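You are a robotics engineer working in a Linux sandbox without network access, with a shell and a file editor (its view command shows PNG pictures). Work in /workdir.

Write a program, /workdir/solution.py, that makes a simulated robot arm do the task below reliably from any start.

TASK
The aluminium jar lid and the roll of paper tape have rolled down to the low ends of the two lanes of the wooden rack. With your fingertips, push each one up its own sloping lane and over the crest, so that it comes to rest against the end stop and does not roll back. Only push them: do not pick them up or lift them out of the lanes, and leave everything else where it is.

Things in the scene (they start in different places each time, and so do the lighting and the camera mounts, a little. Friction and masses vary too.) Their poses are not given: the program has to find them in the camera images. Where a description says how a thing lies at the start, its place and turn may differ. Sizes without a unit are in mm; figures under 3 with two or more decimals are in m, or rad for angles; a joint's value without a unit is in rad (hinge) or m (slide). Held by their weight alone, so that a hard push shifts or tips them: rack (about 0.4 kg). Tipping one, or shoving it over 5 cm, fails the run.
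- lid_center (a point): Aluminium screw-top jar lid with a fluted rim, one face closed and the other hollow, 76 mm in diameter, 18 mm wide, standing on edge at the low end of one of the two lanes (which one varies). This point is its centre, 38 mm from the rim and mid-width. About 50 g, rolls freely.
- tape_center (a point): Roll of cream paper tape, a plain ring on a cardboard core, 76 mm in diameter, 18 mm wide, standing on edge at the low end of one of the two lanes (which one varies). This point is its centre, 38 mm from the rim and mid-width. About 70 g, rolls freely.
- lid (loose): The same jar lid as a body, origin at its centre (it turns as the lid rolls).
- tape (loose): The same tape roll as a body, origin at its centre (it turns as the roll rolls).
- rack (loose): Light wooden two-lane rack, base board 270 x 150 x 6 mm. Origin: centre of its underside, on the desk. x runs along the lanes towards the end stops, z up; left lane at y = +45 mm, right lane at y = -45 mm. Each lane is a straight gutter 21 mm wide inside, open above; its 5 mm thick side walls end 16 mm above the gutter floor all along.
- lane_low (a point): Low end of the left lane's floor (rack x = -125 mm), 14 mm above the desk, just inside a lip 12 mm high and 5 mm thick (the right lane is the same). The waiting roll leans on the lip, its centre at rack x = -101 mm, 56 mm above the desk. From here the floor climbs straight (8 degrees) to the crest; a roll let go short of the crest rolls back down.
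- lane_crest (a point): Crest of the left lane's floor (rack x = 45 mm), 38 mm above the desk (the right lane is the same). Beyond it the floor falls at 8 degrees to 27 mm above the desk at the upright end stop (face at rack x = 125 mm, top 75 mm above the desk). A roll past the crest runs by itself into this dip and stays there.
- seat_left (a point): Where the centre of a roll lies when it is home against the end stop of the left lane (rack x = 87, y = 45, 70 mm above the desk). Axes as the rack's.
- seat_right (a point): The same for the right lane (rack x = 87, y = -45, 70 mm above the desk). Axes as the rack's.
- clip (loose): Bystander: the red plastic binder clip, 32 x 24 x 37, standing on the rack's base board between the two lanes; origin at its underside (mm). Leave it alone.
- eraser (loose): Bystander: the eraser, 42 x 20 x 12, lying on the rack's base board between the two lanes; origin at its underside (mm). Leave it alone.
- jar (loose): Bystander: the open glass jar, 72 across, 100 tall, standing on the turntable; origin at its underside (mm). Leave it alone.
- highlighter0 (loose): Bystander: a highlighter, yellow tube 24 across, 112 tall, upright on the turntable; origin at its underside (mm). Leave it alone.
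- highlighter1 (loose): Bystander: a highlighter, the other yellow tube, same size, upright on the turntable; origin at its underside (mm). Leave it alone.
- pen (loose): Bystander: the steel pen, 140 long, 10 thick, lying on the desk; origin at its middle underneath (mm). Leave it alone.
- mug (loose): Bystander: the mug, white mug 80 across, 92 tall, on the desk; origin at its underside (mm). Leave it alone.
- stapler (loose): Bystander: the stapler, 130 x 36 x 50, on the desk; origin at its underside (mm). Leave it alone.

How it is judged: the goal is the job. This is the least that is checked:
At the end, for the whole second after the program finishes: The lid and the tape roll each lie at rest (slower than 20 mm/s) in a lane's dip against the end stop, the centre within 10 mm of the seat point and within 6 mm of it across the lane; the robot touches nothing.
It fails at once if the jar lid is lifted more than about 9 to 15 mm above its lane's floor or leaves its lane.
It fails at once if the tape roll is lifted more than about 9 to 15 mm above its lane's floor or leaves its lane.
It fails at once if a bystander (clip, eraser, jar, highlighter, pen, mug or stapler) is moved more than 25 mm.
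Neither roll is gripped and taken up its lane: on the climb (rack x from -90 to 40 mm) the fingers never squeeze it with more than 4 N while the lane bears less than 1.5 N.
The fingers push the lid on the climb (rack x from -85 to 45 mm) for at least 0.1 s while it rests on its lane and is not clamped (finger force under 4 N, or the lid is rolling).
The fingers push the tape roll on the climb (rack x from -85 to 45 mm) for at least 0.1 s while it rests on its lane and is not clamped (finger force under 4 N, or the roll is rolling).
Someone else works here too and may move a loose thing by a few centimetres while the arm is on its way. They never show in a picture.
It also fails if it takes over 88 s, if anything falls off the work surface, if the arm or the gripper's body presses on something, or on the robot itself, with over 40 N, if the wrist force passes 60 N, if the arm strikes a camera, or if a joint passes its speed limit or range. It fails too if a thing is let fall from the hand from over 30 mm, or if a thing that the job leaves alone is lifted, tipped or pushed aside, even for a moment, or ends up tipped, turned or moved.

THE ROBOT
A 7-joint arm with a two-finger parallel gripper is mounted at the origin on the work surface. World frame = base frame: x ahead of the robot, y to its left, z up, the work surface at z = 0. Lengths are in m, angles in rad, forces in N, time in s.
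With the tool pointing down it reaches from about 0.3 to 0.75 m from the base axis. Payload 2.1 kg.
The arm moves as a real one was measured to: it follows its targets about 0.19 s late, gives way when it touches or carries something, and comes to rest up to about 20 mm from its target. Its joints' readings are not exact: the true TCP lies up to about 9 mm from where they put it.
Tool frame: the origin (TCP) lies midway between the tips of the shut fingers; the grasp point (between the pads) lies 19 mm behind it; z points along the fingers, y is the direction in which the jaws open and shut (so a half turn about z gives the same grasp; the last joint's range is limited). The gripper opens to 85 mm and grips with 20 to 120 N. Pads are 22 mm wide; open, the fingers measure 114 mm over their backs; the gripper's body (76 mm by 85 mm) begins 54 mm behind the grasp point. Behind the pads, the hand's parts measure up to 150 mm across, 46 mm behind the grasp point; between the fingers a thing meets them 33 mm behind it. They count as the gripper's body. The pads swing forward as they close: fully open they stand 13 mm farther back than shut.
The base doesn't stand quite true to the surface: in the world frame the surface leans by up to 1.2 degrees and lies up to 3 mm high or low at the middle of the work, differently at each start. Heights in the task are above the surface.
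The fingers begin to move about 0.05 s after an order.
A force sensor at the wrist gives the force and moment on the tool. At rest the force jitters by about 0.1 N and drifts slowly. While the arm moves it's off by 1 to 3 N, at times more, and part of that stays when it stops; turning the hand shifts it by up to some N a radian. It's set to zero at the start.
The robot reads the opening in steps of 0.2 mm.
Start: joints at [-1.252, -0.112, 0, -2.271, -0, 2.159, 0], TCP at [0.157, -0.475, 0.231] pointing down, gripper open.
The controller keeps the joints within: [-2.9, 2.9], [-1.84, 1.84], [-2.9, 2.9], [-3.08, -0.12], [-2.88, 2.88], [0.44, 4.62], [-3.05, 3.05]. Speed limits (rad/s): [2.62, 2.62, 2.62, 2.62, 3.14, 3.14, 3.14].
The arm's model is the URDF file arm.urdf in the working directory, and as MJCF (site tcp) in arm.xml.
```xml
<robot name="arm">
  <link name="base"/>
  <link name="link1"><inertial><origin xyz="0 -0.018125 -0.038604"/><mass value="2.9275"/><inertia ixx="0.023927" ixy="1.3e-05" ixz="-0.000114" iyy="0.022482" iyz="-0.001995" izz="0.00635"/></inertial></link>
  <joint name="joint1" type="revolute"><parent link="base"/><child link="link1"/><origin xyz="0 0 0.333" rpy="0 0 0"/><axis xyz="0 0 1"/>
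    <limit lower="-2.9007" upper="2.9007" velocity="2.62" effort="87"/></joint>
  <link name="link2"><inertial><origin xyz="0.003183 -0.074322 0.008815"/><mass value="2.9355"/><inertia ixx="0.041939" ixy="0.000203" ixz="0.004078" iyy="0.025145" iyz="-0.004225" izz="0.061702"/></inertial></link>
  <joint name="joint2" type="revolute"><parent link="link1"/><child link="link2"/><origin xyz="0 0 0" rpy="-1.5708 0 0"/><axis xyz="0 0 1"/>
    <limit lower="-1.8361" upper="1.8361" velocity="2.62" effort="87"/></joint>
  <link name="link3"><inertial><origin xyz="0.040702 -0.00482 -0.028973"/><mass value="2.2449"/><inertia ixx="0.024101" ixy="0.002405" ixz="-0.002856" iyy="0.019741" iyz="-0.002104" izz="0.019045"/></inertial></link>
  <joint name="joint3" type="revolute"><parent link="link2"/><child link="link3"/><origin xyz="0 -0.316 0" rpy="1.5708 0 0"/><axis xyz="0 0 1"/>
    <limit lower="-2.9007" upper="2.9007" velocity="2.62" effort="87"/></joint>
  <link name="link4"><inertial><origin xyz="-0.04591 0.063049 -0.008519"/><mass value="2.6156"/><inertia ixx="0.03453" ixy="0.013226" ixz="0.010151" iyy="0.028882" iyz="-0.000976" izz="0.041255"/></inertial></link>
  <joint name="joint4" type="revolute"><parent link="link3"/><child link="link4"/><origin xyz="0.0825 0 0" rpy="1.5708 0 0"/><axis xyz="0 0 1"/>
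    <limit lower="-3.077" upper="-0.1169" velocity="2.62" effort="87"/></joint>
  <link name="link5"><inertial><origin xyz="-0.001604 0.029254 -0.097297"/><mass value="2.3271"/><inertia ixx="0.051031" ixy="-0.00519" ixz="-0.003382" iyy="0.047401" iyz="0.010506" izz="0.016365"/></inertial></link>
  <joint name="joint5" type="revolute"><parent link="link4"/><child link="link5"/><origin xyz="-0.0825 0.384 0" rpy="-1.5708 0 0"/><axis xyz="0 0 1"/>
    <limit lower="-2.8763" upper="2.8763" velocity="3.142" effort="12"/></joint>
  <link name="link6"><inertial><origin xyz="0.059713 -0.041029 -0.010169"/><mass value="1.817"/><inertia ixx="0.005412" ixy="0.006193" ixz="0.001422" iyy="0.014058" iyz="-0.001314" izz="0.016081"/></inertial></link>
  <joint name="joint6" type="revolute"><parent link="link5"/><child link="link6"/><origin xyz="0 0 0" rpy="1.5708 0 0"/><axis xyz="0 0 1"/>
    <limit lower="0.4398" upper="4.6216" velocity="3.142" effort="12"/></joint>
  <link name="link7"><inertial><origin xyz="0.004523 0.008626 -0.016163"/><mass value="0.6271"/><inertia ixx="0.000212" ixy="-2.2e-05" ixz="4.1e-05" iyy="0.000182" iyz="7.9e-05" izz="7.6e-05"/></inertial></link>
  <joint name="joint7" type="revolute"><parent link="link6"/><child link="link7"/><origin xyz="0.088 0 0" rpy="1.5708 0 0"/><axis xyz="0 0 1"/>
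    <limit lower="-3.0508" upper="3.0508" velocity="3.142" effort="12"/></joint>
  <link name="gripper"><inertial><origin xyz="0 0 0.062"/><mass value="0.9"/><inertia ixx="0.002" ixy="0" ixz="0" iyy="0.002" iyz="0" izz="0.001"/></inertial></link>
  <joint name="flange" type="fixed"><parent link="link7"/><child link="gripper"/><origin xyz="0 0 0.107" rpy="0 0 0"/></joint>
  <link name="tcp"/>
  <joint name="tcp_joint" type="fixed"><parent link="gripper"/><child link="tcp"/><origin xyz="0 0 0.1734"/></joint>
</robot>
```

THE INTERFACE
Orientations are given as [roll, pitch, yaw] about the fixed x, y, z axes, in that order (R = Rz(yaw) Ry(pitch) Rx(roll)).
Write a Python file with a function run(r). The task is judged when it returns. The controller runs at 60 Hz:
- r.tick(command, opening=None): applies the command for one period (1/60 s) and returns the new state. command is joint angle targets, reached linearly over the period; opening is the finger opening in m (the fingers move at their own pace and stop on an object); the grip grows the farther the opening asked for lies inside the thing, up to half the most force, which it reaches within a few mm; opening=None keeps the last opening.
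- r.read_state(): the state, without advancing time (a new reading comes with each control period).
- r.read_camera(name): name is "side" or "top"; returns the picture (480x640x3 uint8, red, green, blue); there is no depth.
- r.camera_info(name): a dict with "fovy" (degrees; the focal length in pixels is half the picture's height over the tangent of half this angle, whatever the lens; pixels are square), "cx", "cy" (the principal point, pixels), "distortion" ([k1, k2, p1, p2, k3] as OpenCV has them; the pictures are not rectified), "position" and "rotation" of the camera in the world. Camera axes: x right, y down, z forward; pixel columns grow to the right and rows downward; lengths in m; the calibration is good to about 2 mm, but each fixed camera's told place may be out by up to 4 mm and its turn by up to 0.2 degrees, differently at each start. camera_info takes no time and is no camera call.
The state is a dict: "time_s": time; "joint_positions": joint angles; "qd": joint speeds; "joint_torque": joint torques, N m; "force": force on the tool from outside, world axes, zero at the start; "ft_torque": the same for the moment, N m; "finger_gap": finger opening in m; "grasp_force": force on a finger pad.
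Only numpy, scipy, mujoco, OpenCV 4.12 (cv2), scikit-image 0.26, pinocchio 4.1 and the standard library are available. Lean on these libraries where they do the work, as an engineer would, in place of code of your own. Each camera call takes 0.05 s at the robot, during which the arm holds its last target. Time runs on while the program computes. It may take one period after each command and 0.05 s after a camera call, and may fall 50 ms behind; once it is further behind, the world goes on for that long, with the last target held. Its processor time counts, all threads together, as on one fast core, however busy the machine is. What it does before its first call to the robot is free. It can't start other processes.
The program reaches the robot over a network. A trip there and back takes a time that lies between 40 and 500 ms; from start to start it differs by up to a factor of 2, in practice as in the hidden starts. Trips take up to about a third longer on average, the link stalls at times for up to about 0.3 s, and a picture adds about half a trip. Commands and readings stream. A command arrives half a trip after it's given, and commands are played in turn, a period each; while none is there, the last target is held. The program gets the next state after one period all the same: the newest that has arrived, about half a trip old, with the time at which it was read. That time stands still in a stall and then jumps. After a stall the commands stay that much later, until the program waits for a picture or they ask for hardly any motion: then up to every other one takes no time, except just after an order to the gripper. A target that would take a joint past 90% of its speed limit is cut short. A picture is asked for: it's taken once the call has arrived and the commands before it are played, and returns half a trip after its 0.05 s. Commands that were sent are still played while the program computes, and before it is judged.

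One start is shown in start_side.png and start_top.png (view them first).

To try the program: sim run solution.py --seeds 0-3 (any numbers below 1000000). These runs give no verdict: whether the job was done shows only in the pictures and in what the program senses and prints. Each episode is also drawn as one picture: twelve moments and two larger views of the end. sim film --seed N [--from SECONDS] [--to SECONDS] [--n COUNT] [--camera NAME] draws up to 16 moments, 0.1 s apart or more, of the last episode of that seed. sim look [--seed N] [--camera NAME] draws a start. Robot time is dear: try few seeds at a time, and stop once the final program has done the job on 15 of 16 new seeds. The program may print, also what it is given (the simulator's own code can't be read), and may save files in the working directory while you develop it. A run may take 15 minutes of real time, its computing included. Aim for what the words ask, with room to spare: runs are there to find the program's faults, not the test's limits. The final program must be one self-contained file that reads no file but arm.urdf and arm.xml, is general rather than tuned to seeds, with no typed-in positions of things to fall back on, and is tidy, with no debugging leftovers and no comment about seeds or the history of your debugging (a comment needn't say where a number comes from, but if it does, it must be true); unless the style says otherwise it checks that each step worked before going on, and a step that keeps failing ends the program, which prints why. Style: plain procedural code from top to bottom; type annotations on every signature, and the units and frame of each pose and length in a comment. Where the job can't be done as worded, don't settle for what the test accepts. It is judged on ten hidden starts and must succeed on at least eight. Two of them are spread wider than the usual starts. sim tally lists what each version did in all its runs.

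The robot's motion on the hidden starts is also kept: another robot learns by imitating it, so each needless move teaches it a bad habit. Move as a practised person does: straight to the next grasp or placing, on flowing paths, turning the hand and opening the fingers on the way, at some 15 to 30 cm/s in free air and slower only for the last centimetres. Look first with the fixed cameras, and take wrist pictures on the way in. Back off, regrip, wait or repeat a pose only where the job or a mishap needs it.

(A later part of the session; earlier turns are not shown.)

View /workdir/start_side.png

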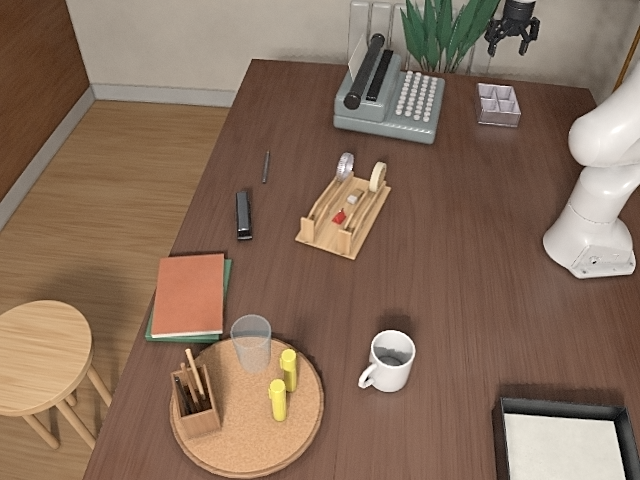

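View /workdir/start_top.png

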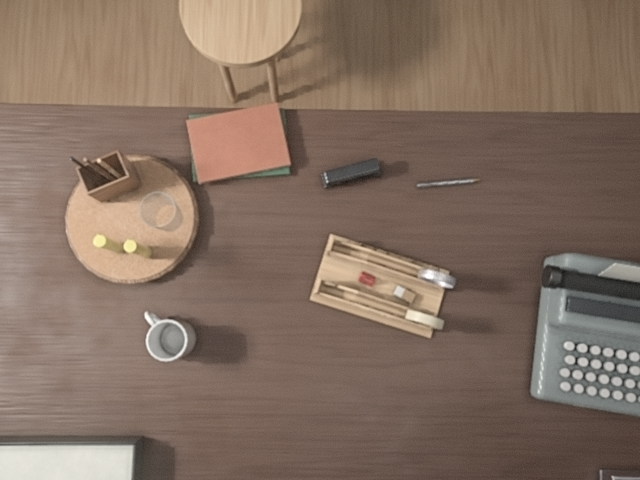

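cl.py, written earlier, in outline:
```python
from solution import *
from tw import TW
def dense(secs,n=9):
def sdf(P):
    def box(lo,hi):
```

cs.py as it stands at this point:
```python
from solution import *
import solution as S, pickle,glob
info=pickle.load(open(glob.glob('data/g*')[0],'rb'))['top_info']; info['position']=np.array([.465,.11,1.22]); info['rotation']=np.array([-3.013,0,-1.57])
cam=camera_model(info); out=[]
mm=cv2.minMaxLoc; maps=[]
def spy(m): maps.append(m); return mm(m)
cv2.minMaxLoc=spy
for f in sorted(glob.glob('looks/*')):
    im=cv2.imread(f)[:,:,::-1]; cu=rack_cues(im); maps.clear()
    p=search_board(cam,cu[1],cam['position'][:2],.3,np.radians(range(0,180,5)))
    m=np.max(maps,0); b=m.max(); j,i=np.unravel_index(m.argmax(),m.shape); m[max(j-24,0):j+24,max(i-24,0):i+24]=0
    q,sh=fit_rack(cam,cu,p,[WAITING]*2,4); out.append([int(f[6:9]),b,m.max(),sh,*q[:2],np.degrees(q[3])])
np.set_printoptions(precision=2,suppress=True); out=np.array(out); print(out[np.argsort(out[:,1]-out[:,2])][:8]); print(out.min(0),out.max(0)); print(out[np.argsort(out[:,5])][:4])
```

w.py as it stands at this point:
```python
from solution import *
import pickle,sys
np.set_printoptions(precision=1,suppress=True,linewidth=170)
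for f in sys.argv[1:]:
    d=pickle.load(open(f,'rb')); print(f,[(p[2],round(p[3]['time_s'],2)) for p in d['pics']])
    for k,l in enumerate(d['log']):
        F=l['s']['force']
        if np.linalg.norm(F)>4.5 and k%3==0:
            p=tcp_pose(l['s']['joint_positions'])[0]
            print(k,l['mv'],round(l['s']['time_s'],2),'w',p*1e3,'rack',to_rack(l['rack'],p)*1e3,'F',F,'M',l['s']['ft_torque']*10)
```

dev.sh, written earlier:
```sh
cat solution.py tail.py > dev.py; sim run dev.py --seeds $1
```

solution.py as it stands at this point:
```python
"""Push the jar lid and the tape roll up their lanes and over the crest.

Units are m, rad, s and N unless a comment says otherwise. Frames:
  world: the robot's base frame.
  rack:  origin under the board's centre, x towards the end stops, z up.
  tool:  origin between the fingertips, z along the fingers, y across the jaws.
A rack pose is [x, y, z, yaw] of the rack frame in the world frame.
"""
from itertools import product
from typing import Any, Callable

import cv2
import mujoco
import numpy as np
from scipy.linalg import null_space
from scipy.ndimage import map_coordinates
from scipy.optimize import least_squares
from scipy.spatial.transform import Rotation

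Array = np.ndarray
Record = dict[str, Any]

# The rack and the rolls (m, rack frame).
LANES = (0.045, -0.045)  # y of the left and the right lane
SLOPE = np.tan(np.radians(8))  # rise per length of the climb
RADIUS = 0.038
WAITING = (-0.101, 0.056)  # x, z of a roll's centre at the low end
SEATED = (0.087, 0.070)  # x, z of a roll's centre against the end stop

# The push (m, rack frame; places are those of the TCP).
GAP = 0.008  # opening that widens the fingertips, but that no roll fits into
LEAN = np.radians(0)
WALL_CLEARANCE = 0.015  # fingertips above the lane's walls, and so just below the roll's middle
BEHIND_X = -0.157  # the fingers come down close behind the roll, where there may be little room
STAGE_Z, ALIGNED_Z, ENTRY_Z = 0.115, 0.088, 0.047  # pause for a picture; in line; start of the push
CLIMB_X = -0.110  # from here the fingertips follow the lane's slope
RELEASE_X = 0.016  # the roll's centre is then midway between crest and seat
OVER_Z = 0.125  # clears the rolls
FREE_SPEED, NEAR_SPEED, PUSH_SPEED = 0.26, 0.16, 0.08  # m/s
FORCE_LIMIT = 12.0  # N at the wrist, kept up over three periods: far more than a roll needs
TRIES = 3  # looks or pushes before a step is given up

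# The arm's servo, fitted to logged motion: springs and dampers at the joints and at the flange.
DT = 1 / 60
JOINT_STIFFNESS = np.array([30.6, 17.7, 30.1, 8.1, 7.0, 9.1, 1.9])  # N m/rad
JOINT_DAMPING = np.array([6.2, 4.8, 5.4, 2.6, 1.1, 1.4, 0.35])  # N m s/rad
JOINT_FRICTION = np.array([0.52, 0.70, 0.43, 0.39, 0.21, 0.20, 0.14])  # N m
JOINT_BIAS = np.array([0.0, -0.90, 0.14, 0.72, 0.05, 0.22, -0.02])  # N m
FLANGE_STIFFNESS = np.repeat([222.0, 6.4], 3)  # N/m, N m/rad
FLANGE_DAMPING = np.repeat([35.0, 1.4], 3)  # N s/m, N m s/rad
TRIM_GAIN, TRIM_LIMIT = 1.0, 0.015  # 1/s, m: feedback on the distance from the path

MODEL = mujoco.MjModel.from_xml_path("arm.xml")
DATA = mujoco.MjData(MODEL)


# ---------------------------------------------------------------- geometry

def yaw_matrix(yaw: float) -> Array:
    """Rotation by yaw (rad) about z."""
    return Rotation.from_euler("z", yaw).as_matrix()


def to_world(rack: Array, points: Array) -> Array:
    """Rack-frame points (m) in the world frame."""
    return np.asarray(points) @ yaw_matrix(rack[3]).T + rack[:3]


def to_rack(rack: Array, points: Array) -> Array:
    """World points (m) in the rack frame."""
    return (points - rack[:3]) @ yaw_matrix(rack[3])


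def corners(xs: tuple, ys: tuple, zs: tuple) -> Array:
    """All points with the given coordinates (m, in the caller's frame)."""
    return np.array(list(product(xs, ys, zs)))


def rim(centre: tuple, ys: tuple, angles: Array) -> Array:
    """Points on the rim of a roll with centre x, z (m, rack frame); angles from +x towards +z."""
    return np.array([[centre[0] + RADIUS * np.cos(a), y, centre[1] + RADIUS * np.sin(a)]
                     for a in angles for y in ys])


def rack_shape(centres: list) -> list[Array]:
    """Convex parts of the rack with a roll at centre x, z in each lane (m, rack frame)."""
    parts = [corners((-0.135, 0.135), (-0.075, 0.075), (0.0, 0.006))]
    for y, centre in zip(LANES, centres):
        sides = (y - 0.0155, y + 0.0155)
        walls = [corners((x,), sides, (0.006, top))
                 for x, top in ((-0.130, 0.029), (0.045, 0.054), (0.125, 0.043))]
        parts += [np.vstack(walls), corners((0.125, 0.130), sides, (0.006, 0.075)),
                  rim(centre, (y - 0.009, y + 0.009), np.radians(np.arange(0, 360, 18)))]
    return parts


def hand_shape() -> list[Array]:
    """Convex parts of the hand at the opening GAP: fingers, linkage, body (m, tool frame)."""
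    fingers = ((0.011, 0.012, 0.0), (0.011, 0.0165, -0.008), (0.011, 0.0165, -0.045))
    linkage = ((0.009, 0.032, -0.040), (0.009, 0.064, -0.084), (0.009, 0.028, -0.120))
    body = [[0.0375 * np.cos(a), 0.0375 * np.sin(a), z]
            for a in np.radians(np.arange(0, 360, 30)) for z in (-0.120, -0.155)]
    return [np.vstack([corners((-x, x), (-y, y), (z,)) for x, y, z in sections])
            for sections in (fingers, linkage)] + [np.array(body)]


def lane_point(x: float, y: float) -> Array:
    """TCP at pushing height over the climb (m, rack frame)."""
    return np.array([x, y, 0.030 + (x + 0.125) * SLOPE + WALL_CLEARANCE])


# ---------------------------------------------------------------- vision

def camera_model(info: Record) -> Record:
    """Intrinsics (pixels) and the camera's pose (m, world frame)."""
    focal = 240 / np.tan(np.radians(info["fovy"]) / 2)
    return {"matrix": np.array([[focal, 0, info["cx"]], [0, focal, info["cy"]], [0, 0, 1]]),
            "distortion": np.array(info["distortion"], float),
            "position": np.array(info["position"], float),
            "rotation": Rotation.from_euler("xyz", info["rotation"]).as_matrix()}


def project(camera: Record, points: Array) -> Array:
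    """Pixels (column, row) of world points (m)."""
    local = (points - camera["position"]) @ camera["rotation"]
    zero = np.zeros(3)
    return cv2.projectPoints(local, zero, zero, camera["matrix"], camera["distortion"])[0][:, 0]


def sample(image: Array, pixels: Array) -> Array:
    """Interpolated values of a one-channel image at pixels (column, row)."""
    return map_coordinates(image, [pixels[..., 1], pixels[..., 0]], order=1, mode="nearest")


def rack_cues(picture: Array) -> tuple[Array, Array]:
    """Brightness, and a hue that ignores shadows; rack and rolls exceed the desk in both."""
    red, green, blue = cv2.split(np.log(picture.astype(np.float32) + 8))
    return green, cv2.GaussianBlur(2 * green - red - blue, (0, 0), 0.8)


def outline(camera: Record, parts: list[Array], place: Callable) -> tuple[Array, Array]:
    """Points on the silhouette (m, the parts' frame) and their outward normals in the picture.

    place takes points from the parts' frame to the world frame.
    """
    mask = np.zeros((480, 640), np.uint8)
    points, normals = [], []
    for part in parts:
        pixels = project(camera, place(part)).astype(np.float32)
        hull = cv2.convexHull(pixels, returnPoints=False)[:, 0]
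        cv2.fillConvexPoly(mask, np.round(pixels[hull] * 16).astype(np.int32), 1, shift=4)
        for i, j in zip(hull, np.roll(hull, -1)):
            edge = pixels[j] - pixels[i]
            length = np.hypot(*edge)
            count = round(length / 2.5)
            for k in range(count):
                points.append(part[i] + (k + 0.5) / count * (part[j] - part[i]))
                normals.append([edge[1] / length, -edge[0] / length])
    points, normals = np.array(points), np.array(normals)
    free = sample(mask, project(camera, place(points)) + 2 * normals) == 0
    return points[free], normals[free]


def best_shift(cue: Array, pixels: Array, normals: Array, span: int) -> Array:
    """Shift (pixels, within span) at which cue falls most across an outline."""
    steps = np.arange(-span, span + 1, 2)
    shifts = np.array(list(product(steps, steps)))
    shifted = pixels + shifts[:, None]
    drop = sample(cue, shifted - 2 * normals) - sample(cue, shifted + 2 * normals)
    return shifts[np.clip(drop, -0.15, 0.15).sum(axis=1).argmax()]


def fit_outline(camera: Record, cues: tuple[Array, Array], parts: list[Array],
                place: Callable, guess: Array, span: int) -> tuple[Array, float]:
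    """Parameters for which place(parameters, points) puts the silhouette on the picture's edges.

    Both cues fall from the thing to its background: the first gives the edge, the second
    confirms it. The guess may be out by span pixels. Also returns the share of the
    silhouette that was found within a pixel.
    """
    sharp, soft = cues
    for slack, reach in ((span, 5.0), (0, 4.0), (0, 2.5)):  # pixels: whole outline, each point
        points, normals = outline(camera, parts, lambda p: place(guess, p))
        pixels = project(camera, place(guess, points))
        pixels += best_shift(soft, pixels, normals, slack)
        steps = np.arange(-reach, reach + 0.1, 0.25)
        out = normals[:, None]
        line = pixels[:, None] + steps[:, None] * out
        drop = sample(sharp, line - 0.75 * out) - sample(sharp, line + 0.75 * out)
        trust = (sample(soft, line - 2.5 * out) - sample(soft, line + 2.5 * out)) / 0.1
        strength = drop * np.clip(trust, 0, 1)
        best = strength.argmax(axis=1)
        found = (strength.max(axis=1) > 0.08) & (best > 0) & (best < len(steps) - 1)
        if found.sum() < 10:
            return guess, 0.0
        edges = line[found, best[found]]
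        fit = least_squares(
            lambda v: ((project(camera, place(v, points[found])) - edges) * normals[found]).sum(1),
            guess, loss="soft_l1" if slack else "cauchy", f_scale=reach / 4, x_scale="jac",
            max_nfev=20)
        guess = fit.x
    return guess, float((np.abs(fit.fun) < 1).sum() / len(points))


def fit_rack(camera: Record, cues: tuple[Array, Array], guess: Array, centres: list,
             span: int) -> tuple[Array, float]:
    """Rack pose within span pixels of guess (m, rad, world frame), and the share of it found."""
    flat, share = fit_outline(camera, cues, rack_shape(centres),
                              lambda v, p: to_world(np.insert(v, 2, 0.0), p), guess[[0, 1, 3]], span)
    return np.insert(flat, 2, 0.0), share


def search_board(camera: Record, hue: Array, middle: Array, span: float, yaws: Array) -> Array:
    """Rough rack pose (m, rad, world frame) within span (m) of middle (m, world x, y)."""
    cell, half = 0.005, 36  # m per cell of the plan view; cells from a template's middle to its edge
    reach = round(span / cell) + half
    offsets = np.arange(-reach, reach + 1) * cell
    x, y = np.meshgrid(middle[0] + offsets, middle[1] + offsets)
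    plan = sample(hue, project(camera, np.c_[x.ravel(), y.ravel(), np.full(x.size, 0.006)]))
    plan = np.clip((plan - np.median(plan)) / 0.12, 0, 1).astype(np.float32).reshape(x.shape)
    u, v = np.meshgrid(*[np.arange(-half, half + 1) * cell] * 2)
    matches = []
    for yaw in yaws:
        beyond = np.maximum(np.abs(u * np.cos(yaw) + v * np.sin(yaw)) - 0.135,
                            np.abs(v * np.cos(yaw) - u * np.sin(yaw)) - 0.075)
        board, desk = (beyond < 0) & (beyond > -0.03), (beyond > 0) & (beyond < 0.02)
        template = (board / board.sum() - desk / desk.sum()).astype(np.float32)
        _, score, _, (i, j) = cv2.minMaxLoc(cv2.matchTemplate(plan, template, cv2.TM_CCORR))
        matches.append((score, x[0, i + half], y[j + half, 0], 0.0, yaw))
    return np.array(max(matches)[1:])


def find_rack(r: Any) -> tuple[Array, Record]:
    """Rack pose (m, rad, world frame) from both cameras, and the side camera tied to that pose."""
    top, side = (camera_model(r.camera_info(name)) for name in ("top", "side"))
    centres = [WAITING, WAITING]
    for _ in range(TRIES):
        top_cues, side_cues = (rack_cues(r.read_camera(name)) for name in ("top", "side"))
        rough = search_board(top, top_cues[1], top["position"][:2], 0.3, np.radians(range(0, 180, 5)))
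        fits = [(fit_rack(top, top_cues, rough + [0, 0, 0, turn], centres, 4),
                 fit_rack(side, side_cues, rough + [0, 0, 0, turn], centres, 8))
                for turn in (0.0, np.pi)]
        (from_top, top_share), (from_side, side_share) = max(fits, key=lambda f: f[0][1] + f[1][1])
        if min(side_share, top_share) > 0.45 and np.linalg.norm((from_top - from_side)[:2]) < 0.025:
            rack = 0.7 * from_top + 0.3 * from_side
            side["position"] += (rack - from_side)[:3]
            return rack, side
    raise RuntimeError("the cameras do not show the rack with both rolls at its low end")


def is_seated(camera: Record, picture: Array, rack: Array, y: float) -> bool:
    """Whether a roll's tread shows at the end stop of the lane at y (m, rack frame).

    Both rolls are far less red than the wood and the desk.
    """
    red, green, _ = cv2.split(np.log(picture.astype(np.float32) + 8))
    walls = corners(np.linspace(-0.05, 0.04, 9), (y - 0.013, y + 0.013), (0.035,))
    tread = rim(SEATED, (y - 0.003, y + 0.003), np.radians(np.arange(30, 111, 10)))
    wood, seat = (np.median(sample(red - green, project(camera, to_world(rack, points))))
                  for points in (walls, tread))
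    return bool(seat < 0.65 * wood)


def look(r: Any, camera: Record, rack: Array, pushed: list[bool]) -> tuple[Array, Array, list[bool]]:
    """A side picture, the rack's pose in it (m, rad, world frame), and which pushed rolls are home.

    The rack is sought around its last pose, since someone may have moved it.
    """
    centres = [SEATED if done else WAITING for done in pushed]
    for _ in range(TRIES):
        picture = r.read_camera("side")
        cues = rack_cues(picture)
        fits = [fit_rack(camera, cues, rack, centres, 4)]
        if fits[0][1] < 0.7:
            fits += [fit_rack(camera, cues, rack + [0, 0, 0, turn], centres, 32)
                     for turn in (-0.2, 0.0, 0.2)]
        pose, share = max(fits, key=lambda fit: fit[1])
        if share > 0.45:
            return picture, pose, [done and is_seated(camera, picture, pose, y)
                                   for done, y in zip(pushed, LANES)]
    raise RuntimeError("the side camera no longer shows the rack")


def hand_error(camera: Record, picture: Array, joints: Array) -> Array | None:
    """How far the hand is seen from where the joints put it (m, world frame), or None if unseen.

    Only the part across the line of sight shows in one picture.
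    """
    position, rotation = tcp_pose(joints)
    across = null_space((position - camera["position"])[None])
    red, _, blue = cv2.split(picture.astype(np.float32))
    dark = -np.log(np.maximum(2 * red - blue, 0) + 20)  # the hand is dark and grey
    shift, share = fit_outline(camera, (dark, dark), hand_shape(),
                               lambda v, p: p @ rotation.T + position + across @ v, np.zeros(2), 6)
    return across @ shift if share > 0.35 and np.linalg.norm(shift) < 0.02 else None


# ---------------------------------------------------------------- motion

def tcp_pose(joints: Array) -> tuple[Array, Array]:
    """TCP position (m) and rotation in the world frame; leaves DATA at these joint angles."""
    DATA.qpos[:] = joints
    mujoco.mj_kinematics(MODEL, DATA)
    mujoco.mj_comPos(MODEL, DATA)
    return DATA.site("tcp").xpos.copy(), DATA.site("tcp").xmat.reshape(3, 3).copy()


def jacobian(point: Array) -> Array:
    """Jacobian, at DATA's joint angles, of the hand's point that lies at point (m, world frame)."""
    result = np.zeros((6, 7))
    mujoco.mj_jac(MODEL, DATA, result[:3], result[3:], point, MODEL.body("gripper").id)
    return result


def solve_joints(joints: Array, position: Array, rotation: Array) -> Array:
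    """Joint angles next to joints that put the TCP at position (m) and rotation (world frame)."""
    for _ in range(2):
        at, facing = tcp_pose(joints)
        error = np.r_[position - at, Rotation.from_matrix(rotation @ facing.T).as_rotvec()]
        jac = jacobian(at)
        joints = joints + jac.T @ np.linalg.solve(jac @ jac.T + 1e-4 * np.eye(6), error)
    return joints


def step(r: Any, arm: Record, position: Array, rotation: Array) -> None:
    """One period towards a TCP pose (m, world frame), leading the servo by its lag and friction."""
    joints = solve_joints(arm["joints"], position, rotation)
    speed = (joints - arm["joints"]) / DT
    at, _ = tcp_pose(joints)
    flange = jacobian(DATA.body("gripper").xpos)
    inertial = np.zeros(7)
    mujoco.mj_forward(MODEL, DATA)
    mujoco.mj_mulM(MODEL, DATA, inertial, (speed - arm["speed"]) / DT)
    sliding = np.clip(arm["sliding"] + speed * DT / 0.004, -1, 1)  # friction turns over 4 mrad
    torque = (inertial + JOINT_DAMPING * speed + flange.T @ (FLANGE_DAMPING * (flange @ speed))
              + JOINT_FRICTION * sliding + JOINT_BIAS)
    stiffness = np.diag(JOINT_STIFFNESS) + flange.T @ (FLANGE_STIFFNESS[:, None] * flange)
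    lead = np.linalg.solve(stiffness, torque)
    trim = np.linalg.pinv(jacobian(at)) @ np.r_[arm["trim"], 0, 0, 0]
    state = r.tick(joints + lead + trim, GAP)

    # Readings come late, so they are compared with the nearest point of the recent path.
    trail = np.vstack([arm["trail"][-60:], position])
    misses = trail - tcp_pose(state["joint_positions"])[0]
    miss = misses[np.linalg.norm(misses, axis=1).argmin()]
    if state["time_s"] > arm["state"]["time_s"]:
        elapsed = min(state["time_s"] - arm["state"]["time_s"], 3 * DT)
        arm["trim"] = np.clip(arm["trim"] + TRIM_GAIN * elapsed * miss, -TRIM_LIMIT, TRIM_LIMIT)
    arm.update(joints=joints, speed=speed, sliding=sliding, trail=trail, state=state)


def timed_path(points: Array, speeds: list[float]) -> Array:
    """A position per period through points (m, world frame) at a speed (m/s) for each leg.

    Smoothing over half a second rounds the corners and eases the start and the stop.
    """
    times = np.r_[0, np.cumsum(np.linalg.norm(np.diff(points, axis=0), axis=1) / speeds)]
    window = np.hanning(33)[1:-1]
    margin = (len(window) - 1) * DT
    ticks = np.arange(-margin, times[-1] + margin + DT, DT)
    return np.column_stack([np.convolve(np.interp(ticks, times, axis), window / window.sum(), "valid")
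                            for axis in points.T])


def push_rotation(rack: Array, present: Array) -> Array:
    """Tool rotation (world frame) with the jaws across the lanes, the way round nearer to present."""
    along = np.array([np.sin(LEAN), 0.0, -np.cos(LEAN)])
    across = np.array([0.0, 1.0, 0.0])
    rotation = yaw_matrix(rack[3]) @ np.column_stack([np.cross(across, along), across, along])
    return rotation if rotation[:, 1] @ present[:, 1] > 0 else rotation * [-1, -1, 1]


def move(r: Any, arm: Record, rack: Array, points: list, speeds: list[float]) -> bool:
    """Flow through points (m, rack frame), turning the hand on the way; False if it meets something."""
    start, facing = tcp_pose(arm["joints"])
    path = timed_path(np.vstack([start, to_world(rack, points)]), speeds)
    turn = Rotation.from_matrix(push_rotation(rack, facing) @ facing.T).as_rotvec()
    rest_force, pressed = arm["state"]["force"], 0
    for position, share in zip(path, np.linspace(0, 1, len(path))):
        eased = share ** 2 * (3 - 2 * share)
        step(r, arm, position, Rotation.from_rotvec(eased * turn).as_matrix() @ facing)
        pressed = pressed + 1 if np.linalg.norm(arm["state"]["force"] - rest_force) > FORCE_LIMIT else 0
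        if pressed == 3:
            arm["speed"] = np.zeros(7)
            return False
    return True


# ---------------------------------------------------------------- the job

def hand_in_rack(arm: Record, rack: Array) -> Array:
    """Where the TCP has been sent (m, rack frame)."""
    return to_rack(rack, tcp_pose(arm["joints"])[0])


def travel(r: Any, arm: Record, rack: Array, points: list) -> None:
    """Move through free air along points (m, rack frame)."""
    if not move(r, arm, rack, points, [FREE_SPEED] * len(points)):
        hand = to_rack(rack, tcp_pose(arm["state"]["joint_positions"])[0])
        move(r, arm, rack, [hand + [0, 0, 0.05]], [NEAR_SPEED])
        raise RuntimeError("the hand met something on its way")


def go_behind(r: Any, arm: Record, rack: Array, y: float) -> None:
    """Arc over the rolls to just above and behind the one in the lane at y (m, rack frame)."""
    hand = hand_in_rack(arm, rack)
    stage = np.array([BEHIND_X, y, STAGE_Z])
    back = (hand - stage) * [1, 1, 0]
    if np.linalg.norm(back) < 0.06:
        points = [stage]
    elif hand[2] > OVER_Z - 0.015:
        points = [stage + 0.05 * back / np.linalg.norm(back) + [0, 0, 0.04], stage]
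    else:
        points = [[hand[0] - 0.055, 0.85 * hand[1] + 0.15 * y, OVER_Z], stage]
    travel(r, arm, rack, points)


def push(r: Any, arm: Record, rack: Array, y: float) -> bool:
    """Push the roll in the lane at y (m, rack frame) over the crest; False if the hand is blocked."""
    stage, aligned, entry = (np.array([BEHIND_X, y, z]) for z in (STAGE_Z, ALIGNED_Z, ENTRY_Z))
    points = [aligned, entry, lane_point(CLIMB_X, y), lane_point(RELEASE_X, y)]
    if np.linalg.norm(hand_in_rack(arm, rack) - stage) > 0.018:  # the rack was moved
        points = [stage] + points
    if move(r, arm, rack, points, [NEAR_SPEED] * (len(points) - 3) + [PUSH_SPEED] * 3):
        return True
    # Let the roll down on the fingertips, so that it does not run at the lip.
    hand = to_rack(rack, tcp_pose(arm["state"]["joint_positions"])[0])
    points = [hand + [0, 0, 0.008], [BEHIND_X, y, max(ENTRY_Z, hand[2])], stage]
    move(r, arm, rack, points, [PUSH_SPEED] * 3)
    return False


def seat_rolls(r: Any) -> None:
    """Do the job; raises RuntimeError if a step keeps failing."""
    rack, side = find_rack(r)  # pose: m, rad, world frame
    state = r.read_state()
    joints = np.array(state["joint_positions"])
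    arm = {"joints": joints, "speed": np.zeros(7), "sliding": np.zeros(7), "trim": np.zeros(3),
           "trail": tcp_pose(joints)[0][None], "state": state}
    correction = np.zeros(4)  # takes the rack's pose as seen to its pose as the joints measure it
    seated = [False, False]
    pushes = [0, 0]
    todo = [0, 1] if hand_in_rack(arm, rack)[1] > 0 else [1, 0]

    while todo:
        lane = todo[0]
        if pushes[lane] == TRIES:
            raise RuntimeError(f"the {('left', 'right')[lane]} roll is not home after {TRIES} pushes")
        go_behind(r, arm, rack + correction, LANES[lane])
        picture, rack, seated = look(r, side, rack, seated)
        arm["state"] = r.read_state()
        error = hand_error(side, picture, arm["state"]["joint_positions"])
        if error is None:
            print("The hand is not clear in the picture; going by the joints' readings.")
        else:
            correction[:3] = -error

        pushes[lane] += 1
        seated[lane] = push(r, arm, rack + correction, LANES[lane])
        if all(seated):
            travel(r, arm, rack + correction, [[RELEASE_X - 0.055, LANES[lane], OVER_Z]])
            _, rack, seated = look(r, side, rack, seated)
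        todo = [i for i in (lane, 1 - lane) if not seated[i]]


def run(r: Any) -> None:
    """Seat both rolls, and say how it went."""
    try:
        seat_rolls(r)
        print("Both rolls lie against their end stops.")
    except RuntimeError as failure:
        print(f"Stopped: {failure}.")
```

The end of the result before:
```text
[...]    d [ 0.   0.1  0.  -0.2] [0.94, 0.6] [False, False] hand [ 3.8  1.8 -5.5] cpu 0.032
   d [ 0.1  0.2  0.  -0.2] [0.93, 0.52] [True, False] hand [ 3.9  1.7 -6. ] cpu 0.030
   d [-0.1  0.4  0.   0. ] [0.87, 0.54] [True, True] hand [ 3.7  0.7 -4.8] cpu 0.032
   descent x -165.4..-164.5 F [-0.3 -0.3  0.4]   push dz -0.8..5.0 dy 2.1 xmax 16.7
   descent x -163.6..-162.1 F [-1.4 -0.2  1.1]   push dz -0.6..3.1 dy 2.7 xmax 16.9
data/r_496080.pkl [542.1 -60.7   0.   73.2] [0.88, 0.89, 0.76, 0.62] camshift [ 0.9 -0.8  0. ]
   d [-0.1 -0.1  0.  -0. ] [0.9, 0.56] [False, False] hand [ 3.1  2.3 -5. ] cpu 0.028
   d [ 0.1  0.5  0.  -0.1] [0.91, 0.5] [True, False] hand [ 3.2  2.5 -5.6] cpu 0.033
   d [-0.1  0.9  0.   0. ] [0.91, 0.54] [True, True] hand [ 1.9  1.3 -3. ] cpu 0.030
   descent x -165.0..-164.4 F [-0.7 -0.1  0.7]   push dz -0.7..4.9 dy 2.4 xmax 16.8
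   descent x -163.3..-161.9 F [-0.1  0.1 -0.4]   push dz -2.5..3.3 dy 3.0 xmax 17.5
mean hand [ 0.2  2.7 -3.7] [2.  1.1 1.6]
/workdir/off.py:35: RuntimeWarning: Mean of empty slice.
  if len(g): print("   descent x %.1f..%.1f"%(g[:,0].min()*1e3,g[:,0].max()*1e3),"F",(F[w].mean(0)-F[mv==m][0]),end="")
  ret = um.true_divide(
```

```bash
cd /workdir; python - <<'E'
s=open('solution.py').read()
s=s.replace("LEAN = np.radians(0)\n","")
i=s.index('def push_rotation'); j=s.index('def move')
s=s[:i]+'''def push_rotation(rack: Array, present: Array) -> Array:
    """Tool rotation (world frame): down, jaws across the lanes, the way round nearer to present."""
    rotation = yaw_matrix(rack[3]) * [-1, 1, -1]
    return rotation if rotation[:, 1] @ present[:, 1] > 0 else rotation * [-1, -1, 1]


'''+s[j:]
s=s.replace("hand[2] > OVER_Z - 0.015:","hand[2] > ALIGNED_Z:")
open('solution.py','w').write(s)
E
seq 160 339 | xargs -P1 -I{} sh -c 'mv $(sim look --seed {} --camera top | cut -d" " -f2) looks/{}.png'
cat >> cs.py <<'E'
from cl import clear
res=[]
for o in out:
    if o[5]<-.07:
        im=cv2.imread('looks/%d.png'%o[0]); 
        if o[0]==o[0]:
            t=cv2.imread('looks/136.png')[240:290,535:600]; m=cv2.matchTemplate(im[200:330,490:640],t,cv2.TM_CCOEFF_NORMED); j,i=np.unravel_index(m.argmax(),m.shape)
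            k=np.array([o[4]-.03+(j+200-240)*.002,o[5]+.006+(i+490-535)*.002,0,np.radians(o[6])])
            res.append([o[0],min(clear(k,y,-.157,z,0) for y in LANES for z in(.047,.08))*1e3,k[0],k[1],o[6]])
res=np.array(res); print(res[np.argsort(res[:,1])][:12])
E
python cs.py
```

```text
[[209.     0.52   0.43   0.47   0.62  -0.02  58.02]
 [108.     0.67   0.51   0.53   0.47  -0.03  78.26]
 [135.     0.53   0.37   0.89   0.51   0.03 124.21]
 [262.     0.38   0.22   0.54   0.51  -0.01 110.66]
 [242.     0.69   0.51   0.62   0.63   0.07  62.95]
 [228.     0.65   0.47   0.52   0.63  -0.02  74.86]
 [231.     0.68   0.49   0.66   0.55  -0.05  82.92]
 [142.     0.67   0.47   0.49   0.58  -0.04 122.23]]
[100.     0.38   0.18   0.47   0.47  -0.19  55.4 ] [339.     0.85   0.54   1.     0.68   0.17 125.1 ]
[[168.     0.78   0.27   0.95   0.48  -0.19 110.62]
 [189.     0.68   0.24   0.5    0.61  -0.18 112.98]
 [239.     0.69   0.38   0.51   0.55  -0.18  83.55]
 [136.     0.7    0.29   0.91   0.5   -0.18  81.36]]
[[176.    -5.48   0.57  -0.17 114.11]
 [168.    -0.87   0.49  -0.19 110.62]
 [136.    -0.22   0.47  -0.17  81.36]
 [190.     0.06   0.59  -0.16 100.29]
 [189.     0.75   0.58  -0.15 112.98]
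 [178.     2.54   0.53  -0.17 107.78]
 [239.    10.69   0.52  -0.15  83.55]
 [114.    14.38   0.52  -0.16 103.07]
 [156.    17.12   0.54  -0.13  62.28]
 [137.    25.07   0.59  -0.13  99.58]
 [224.    28.01   0.54  -0.12  62.69]
 [164.    29.3    0.6   -0.13  66.24]]
```

```bash
cd /workdir; python - <<'E'
s=open('solution.py').read()
i=s.index('def search_board'); j=s.index('def is_seated')
s=s[:i]+'''def search_board(camera: Record, hue: Array) -> list[Array]:
    """The three likeliest rough rack poses (m, rad, world frame) below the camera, best first."""
    cell, half = 0.005, 36  # m per cell of the plan view; cells from a template's middle to its edge
    offsets = np.arange(-96, 97) * cell
    x, y = np.meshgrid(camera["position"][0] + offsets, camera["position"][1] + offsets)
    plan = sample(hue, project(camera, np.c_[x.ravel(), y.ravel(), np.full(x.size, 0.006)]))
    plan = np.clip((plan - np.median(plan)) / 0.12, 0, 1).astype(np.float32).reshape(x.shape)
    u, v = np.meshgrid(*[np.arange(-half, half + 1) * cell] * 2)
    yaws, scores = np.radians(np.arange(0, 180, 5)), []
    for yaw in yaws:
        beyond = np.maximum(np.abs(u * np.cos(yaw) + v * np.sin(yaw)) - 0.135,
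                            np.abs(v * np.cos(yaw) - u * np.sin(yaw)) - 0.075)
        board, desk = (beyond < 0) & (beyond > -0.03), (beyond > 0) & (beyond < 0.02)
        template = (board / board.sum() - desk / desk.sum()).astype(np.float32)
        scores.append(cv2.matchTemplate(plan, template, cv2.TM_CCORR))
    scores = np.array(scores)
    peaks = peak_local_max(scores.max(axis=0), min_distance=15, num_peaks=3, exclude_border=False)
    return [np.array([x[0, j + half], y[i + half, 0], 0.0, yaws[scores[:, i, j].argmax()]])
            for i, j in peaks]


def find_rack(r: Any) -> tuple[Array, Record]:
    """Rack pose (m, rad, world frame) from both cameras, and the side camera tied to that pose."""
    top, side = (camera_model(r.camera_info(name)) for name in ("top", "side"))
    centres = [WAITING, WAITING]
    for _ in range(TRIES):
        top_cues, side_cues = (rack_cues(r.read_camera(name)) for name in ("top", "side"))
        for rough in search_board(top, top_cues[1]):
            ways_round = [(*fit_rack(top, top_cues, rough + [0, 0, 0, turn], centres, 4),
                           *fit_rack(side, side_cues, rough + [0, 0, 0, turn], centres, 8))
                          for turn in (0.0, np.pi)]
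            from_top, top_share, from_side, side_share = max(ways_round, key=lambda f: f[1] + f[3])
            apart = np.linalg.norm((from_top - from_side)[:2])
            if min(top_share, side_share) > 0.45 and apart < 0.025:
                rack = 0.7 * from_top + 0.3 * from_side
                side["position"] += (rack - from_side)[:3]
                return rack, side
    raise RuntimeError("the cameras do not show the rack with both rolls at its low end")


'''+s[j:]
s=s.replace("import Rotation\n","import Rotation\nfrom skimage.feature import peak_local_max\n")
open('solution.py','w').write(s)
E
python - <<'E'
from solution import *
import glob,pickle
w=[]
for f in glob.glob('old/r_*')+glob.glob('data/r_*'):
    d=pickle.load(open(f,'rb')); top,side=(camera_model(d['info'][n]) for n in('top','side')); tc,sc=(rack_cues(p[1]) for p in d['pics'][:2])
    for g in search_board(top,tc[1])[1:]:
        w.append(max(min(fit_rack(top,tc,g+[0,0,0,t],[WAITING]*2,4)[1],fit_rack(side,sc,g+[0,0,0,t],[WAITING]*2,8)[1]) for t in(0,np.pi)))
print('best false candidate share',max(w))
E
mv data/r_* old/; for s in 176 168 136 114 156 190 262 209; do sh dev.sh $s | grep -v '^1 run' | grep -v drawn; done; python off.py $(ls -tr data/r_*) 2>/dev/null; python w.py $(ls -tr data/r_*)
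```

```text
best false candidate share 0.17543859649122806
seed 176: ran (20.52 s, 0.45 s of it while the program computed)
  peaks (forces smoothed over 0.04 s; joint_speed as a share of its limit): {'wrist_N': 19.66, 'joint_speed': 0.5}
  printed:
    Stopped: the left roll is not home after 3 pushes.
    data/r_470453.pkl
seed 168: ran (13.91 s, 0.12 s of it while the program computed)
  peaks (forces smoothed over 0.04 s; joint_speed as a share of its limit): {'wrist_N': 2.79, 'joint_speed': 0.42}
  printed:
    Both rolls lie against their end stops.
    data/r_471016.pkl
seed 136: ran (13.59 s, 0.11 s of it while the program computed)
  peaks (forces smoothed over 0.04 s; joint_speed as a share of its limit): {'wrist_N': 2.91, 'joint_speed': 0.32}
  printed:
    Both rolls lie against their end stops.
    data/r_491090.pkl
seed 114: ran (14.03 s, 0.17 s of it while the program computed)
  peaks (forces smoothed over 0.04 s; joint_speed as a share of its limit): {'wrist_N': 2.94, 'joint_speed': 0.41}
  printed:
    Both rolls lie against their end stops.
    data/r_473106.pkl
seed 156: ran (14.1 s, 0.12 s of it while the program computed)
  peaks (forces smoothed over 0.04 s; joint_speed as a share of its limit): {'wrist_N': 3.06, 'joint_speed': 0.38}
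  printed:
    Both rolls lie against their end stops.
    data/r_457790.pkl
seed 190: ran (15.0 s, 0.12 s of it while the program computed)
  peaks (forces smoothed over 0.04 s; joint_speed as a share of its limit): {'wrist_N': 2.86, 'joint_speed': 0.48}
  printed:
    Both rolls lie against their end stops.
    data/r_466875.pkl
seed 262: ran (14.27 s, 0.12 s of it while the program computed)
  peaks (forces smoothed over 0.04 s; joint_speed as a share of its limit): {'wrist_N': 2.96, 'joint_speed': 0.36}
  printed:
    Both rolls lie against their end stops.
    data/r_462220.pkl
seed 209: ran (14.27 s, 0.12 s of it while the program computed)
  peaks (forces smoothed over 0.04 s; joint_speed as a share of its limit): {'wrist_N': 3.06, 'joint_speed': 0.38}
  printed:
    Both rolls lie against their end stops.
    data/r_463868.pkl
data/r_470453.pkl [ 563.  -168.2    0.   115.4] [0.86, 0.85, 0.75, 0.56] camshift [-3.5 -0.3  0. ]
   d [-0.1 -0.1  0.   0.1] [0.83, 0.35] [False, False] hand [ 4.8 -1.7 -8.3] cpu 0.032
   d [-6.6  5.7  0.  -5.9] [0.65, 0.65, 0.65, 0.17, 0.68] [False, False] hand [ 1.5 -4.9 -4. ] cpu 0.107
   d [-6.6  5.9  0.  -5.7] [0.69, 0.7, 0.69, 0.73, 0.49] [False, True] hand [ 0.8 -4.1 -3.2] cpu 0.099
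   descent x -149.1..-144.5 F [-1.6 -0.7  1.2]   push dz 1.1..37.1 dy 11.9 xmax 6.7
   descent x -157.4..-156.8 F [-0.4 -0.   0. ]   push dz -0.2..3.7 dy 2.8 xmax 14.0
data/r_471016.pkl [ 493.8 -190.9    0.   111.3] [0.96, 0.74, 0.88, 0.54] camshift [-0.4 -0.7  0. ]
   d [ 0.3 -0.3  0.  -0.2] [0.77, 0.5] [False, False] hand [ 2.1 -1.7 -4. ] cpu 0.030
   d [0.1 0.2 0.  0.1] [0.75, 0.39] [True, False] hand [-0.1 -0.2  0. ] cpu 0.028
   d [ 0.   0.2  0.  -0. ] [0.78, 0.64] [True, True] hand [ 1.1  1.  -0.9] cpu 0.029
   descent x -160.0..-158.1 F [-0.8  0.1  0.9]   push dz -0.7..3.5 dy 1.6 xmax 19.6
   descent x -157.6..-156.9 F [-0.3 -0.1  0.2]   push dz -0.4..2.2 dy 1.0 xmax 18.9
data/r_491090.pkl [ 470.  -171.4    0.    81.1] [0.97, 0.72, 0.82, 0.67] camshift [ 2.5 -1.9  0. ]
   d [ 0.1 -0.1  0.  -0.1] [0.73, 0.74] [False, False] hand [ 3.5 -1.3 -5.2] cpu 0.028
   d [ 0.   0.4  0.  -0.3] [0.75, 0.49] [True, False] hand [ 4.3 -2.2 -6. ] cpu 0.031
   d [ 0.   0.8  0.  -0.2] [0.8, 0.47] [True, True] hand [ 3.7 -1.7 -4.8] cpu 0.030
   descent x -158.8..-157.5 F [-1.   0.   0.7]   push dz -1.2..4.0 dy 1.7 xmax 17.2
   descent x -158.8..-156.8 F [-0.6 -0.2  0.3]   push dz -1.1..3.1 dy 2.1 xmax 18.6
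data/r_473106.pkl [ 515.1 -170.1    0.   103.8] [0.95, 0.79, 0.77, 0.61] camshift [ 0.4 -0.9  0. ]
   d [-0.2 -0.   0.   0.1] [0.78, 0.73] [False, False] hand [ 1.   0.8 -1.2] cpu 0.030
   d [0.1 0.4 0.  0.2] [0.89, 0.56] [True, False] hand [ 0.8  0.6 -1.1] cpu 0.028
   d [0.2 1.  0.  0.2] [0.92, 0.64] [True, True] hand [-0.1  1.8  0.6] cpu 0.030
   descent x -160.2..-158.4 F [-0.5 -0.1  0.4]   push dz 0.1..2.3 dy 1.9 xmax 17.8
   descent x -158.8..-157.9 F [-0.6  0.   0. ]   push dz -0.9..1.1 dy 1.6 xmax 18.3
data/r_457790.pkl [ 548.4 -137.3    0.    60.7] [0.83, 0.97, 0.79, 0.6] camshift [4.1 2.1 0. ]
   d [-0.   0.   0.  -0.3] [0.96, 0.69] [False, False] hand [ 1.1 -1.  -0.8] cpu 0.026
   d [ 0.3  0.5  0.  -0.3] [0.93, 0.63] [True, False] hand [ 1.6 -1.8 -0.8] cpu 0.027
   d [0.5 0.4 0.  0.3] [0.94, 0.54] [True, True] hand [ 0.5 -2.5  1.3] cpu 0.029
   descent x -159.4..-156.8 F [-0.2 -0.3  0.2]   push dz -0.9..4.8 dy 1.2 xmax 16.1
   descent x -158.9..-156.9 F [-0.  -0.2  0.2]   push dz -1.4..4.0 dy 1.1 xmax 7.8
data/r_466875.pkl [ 592.4 -161.3    0.   100.4] [0.98, 0.81, 0.82, 0.69] camshift [6. 2. 0.]
   d [-0.  -0.   0.  -0.1] [0.77, 0.45] [False, False] hand [ 3.1 -1.9 -5.1] cpu 0.030
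   d [-0.4  0.1  0.   0. ] [0.79, 0.66] [True, False] hand [ 3.2 -3.  -5. ] cpu 0.026
   d [-0.1  0.7  0.   0.4] [0.79, 0.69] [True, True] hand [ 2.  -2.  -2.9] cpu 0.030
   descent x -159.7..-156.8 F [-0.5 -0.2  0.2]   push dz -0.2..2.7 dy 1.3 xmax 14.2
   descent x -157.9..-157.5 F [-0.9  0.1  1.2]   push dz -1.3..1.2 dy 1.5 xmax 12.8
data/r_462220.pkl [515.8  10.6   0.  110.3] [0.92, 0.82, 0.83, 0.53] camshift [-1.5  2.7  0. ]
   d [-0.2  0.1  0.   0.3] [0.84, 0.63] [False, False] hand [ 4.2  1.7 -4.3] cpu 0.029
   d [0.  0.3 0.  0.3] [0.85, 0.68] [True, False] hand [ 4.2  1.4 -4.5] cpu 0.029
   d [0.1 0.6 0.  0.4] [0.81, 0.65] [True, True] hand [ 3.9  2.8 -3.3] cpu 0.034
   descent x -159.7..-159.2 F [-0.5 -0.2 -0.2]   push dz 0.0..3.5 dy 2.1 xmax 17.7
   descent x -158.7..-157.9 F [-0.6 -0.5  1.1]   push dz -1.6..2.4 dy 2.2 xmax 18.2
data/r_463868.pkl [613.6  -2.5   0.   56.4] [0.79, 0.87, 0.79, 0.54] camshift [-0.9  1.4  0. ]
   d [ 0.1  0.1  0.  -0. ] [0.87, 0.59] [False, False] hand [-0.6  0.7  0.2] cpu 0.024
   d [ 0.2  0.4  0.  -0. ] [0.86, 0.6] [True, False] hand [-0.7  0.9  0.1] cpu 0.027
   d [0.3 0.5 0.  0.2] [0.91, 0.58] [True, True] hand [-1.1 -0.8  1.7] cpu 0.026
   descent x -159.1..-158.2 F [-1.4  0.   0.7]   push dz -1.3..5.1 dy 1.3 xmax 15.1
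   descent x -157.8..-156.3 F [-0.3  0.   0.5]   push dz -1.5..3.0 dy 1.3 xmax 17.8
mean hand [ 0.4  1.8 -2.6] [2.1 1.8 2.6]
data/r_470453.pkl [(0, 0.31), (0, 0.71), (142, 3.62), (425, 8.76), (720, 14.27), (861, 17.16)]
171 2 4.12 w [ 592.4 -332.   111.7] rack [-155.7   41.9  103.4] F [-0.2  3.3  3.7] M [ 7.   0.5 -0.9]
174 2 4.17 w [ 592.8 -331.2  108.9] rack [-155.1   41.2  100.5] F [-0.8  4.1  5. ] M [ 9.9  1.3 -1.3]
177 2 4.2 w [ 593.1 -330.5  107. ] rack [-154.6   40.6   98.7] F [-0.8  4.7  5.3] M [10.7  1.4 -1.5]
180 2 4.28 w [ 594.3 -328.1  100.1] rack [-153.    38.5   91.8] F [0.  7.  4.4] M [13.4  2.  -2.2]
183 2 4.32 w [ 595.  -326.6   95.9] rack [-151.9   37.2   87.6] F [-1.   7.4  4.2] M [14.   2.3 -2.5]
186 2 4.37 w [ 595.8 -324.9   91.1] rack [-150.7   35.8   82.8] F [-1.2  6.2  4.5] M [13.5  2.7 -2.8]
189 2 4.42 w [ 596.4 -323.6   86.9] rack [-149.9   34.6   78.6] F [-0.8  6.1  3.6] M [13.   3.  -2.8]
192 2 4.47 w [ 596.9 -322.7   83.5] rack [-149.2   33.8   75.2] F [-1.   6.5  3.9] M [13.4  3.2 -3.2]
195 2 4.53 w [ 597.2 -321.9   80.2] rack [-148.6   33.2   71.9] F [-1.1  7.7  4.6] M [14.6  3.4 -3.7]
198 2 4.58 w [ 596.7 -321.7   77.9] rack [-148.2   33.5   69.5] F [-1.2  8.3  4.7] M [15.8  4.3 -4.1]
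201 2 4.62 w [ 596.4 -321.    75.2] rack [-147.4   33.5   66.9] F [-1.4  8.6  4.4] M [16.7  4.7 -4.6]
204 2 4.67 w [ 595.8 -320.1   71.7] rack [-146.4   33.6   63.4] F [-2.1  8.7  3.6] M [15.5  3.9 -4.3]
207 2 4.72 w [ 595.3 -319.5   68.2] rack [-145.6   33.9   59.8] F [-0.5  7.5  4.7] M [12.9  2.8 -4.4]
210 2 4.78 w [ 594.4 -319.2   65. ] rack [-145.    34.6   56.7] F [-0.7  5.1  3.7] M [ 8.8  2.  -3.3]
213 2 4.83 w [ 593.1 -319.1   61.9] rack [-144.3   35.7   53.6] F [-0.2  3.1  4.1] M [ 5.2  2.1 -2.7]
768 6 15.21 w [ 566.3 -329.8   77.4] rack [-159.5   44.    73.6] F [-3.3  4.5 13.4] M [10.9  8.1  0. ]
771 6 15.25 w [ 567.5 -328.7   78.1] rack [-159.    42.5   74.3] F [-1.4  1.7  6.6] M [4.3 3.1 0.1]
774 6 15.31 w [ 568.7 -327.9   78.1] rack [-158.6   41.1   74.3] F [-2.1  2.5  8. ] M [ 5.9  4.4 -0.1]
777 6 15.34 w [ 569.  -327.5   77.7] rack [-158.3   40.7   74. ] F [-2.4  3.1 11.7] M [ 8.6  6.7 -0. ]
780 7 15.41 w [ 569.5 -326.6   77.2] rack [-157.6   39.9   73.4] F [-3.8  4.2 15.5] M [12.   9.1 -0.1]
783 7 15.45 w [ 569.8 -326.    76.9] rack [-157.2   39.4   73.1] F [-3.7  5.2 17.2] M [13.4 10.1 -0.2]
786 7 15.5 w [ 570.2 -325.2   76.6] rack [-156.6   38.8   72.8] F [-4.2  5.2 19.1] M [14.7 11.  -0. ]
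789 7 15.55 w [ 570.6 -324.2   76.2] rack [-155.7   38.1   72.5] F [-3.9  4.9 18.8] M [14.  10.3 -0.1]
792 7 15.59 w [ 570.6 -322.9   75.9] rack [-154.5   37.6   72.1] F [-4.1  4.8 17.9] M [13.2  9.6 -0.1]
795 7 15.65 w [ 569.8 -320.1   74.9] rack [-151.7   37.4   71.1] F [-3.1  4.4 15.7] M [12.1  8.9 -0.1]
798 7 15.71 w [ 568.  -316.3   73.3] rack [-147.5   37.7   69.5] F [-3.4  3.  11.7] M [10.4  7.2 -0.1]
801 7 15.76 w [ 566.1 -313.4   71.5] rack [-144.1   38.5   67.7] F [-4.2  6.7 15.2] M [17.2 10.7 -0.3]
804 7 15.8 w [ 565.3 -312.3   70.6] rack [-142.7   38.9   66.8] F [-4.5  7.9 16.5] M [19.9 12.  -0.3]
807 7 15.86 w [ 565.3 -312.2   70.7] rack [-142.6   38.9   66.9] F [-3.6  5.9 13.8] M [16.5  9.6 -0.2]
810 7 15.91 w [ 565.2 -312.8   71.2] rack [-143.2   39.2   67.4] F [-3.5  4.7 11. ] M [13.   7.7 -0.1]
813 7 15.96 w [ 564.9 -313.9   71.9] rack [-144.1   39.8   68.1] F [-2.4  3.4  7.9] M [ 9.2  5.5 -0. ]
816 7 16.01 w [ 564.4 -315.3   72.8] rack [-145.3   40.8   69. ] F [-1.1  1.8  4.1] M [4.6 2.6 0.1]
909 9 18.08 w [ 569.8 -330.4   80.2] rack [-157.9   45.2   72.8] F [-1.7  1.9  7.2] M [ 4.3  4.  -0.1]
912 9 18.13 w [ 571.7 -330.4   81.3] rack [-158.5   43.3   73.9] F [-0.5  1.   5.8] M [ 2.7  2.5 -0.1]
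915 9 18.17 w [ 572.4 -330.5   81.3] rack [-158.9   42.7   73.9] F [-1.4  1.6  6.8] M [ 3.7  3.8 -0. ]
918 9 18.23 w [ 573.  -330.7   80.9] rack [-159.3   42.2   73.5] F [-3.   2.7 12.9] M [ 7.6  7.5 -0.2]
921 10 18.28 w [ 573.7 -330.8   80.8] rack [-159.6   41.6   73.4] F [-3.1  3.1 15. ] M [ 8.5  8.  -0.2]
924 10 18.33 w [ 574.3 -330.9   80.8] rack [-159.9   41.1   73.4] F [-2.9  3.6 15.2] M [ 8.6  8.2 -0.2]
927 10 18.38 w [ 574.9 -330.9   80.8] rack [-160.1   40.5   73.4] F [-2.7  3.4 15.6] M [ 8.2  8.1 -0.2]
930 10 18.43 w [ 575.6 -330.4   80.6] rack [-159.9   39.7   73.2] F [-3.   3.3 18.1] M [ 9.2  8.8 -0.2]
933 10 18.48 w [ 576.6 -329.    80.3] rack [-158.9   38.3   72.9] F [-2.7  2.6 18. ] M [ 9.   7.3 -0.1]
936 10 18.53 w [ 576.7 -326.6   79.8] rack [-156.7   37.4   72.4] F [-2.2  3.  16.2] M [ 8.5  6.1 -0.2]
939 10 18.58 w [ 575.9 -323.1   78.9] rack [-153.1   36.9   71.5] F [-2.5  2.8 14.2] M [ 8.2  5.2 -0.1]
942 10 18.63 w [ 574.3 -319.5   77.6] rack [-149.2   37.2   70.2] F [-3.6  5.2 15. ] M [12.   7.3 -0.3]
945 10 18.68 w [ 573.5 -317.8   76.9] rack [-147.4   37.3   69.5] F [-3.4  5.8 15.7] M [13.7  8.3 -0.4]
948 10 18.73 w [ 573.5 -317.5   76.8] rack [-147.    37.2   69.4] F [-2.5  5.1 14.7] M [12.8  7.  -0.2]
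951 10 18.77 w [ 573.4 -317.8   77.1] rack [-147.3   37.4   69.7] F [-2.5  4.3 12.5] M [11.   6.5 -0.2]
954 10 18.83 w [ 573.1 -318.9   77.7] rack [-148.2   38.1   70.3] F [-2.2  3.   9.6] M [ 7.9  5.1 -0.3]
957 10 18.88 w [ 572.6 -319.8   78.3] rack [-148.9   38.9   70.9] F [-1.7  1.5  5.9] M [ 5.   3.3 -0.2]
data/r_471016.pkl [(0, 0.3), (0, 0.55), (123, 3.0), (408, 8.03), (663, 12.54)]
data/r_491090.pkl [(0, 0.21), (0, 0.5), (104, 2.66), (388, 7.69), (641, 12.22)]
data/r_473106.pkl [(0, 0.21), (0, 0.49), (124, 2.98), (410, 8.1), (663, 12.61)]
data/r_457790.pkl [(0, 0.22), (0, 0.52), (118, 2.92), (404, 8.02), (657, 12.72)]
data/r_466875.pkl [(0, 0.3), (0, 0.75), (139, 3.67), (423, 8.88), (676, 13.57)]
data/r_462220.pkl [(0, 0.22), (0, 0.48), (149, 3.37), (434, 8.4), (687, 12.9)]
data/r_463868.pkl [(0, 0.19), (0, 0.44), (150, 3.33), (436, 8.4), (689, 12.89)]
```

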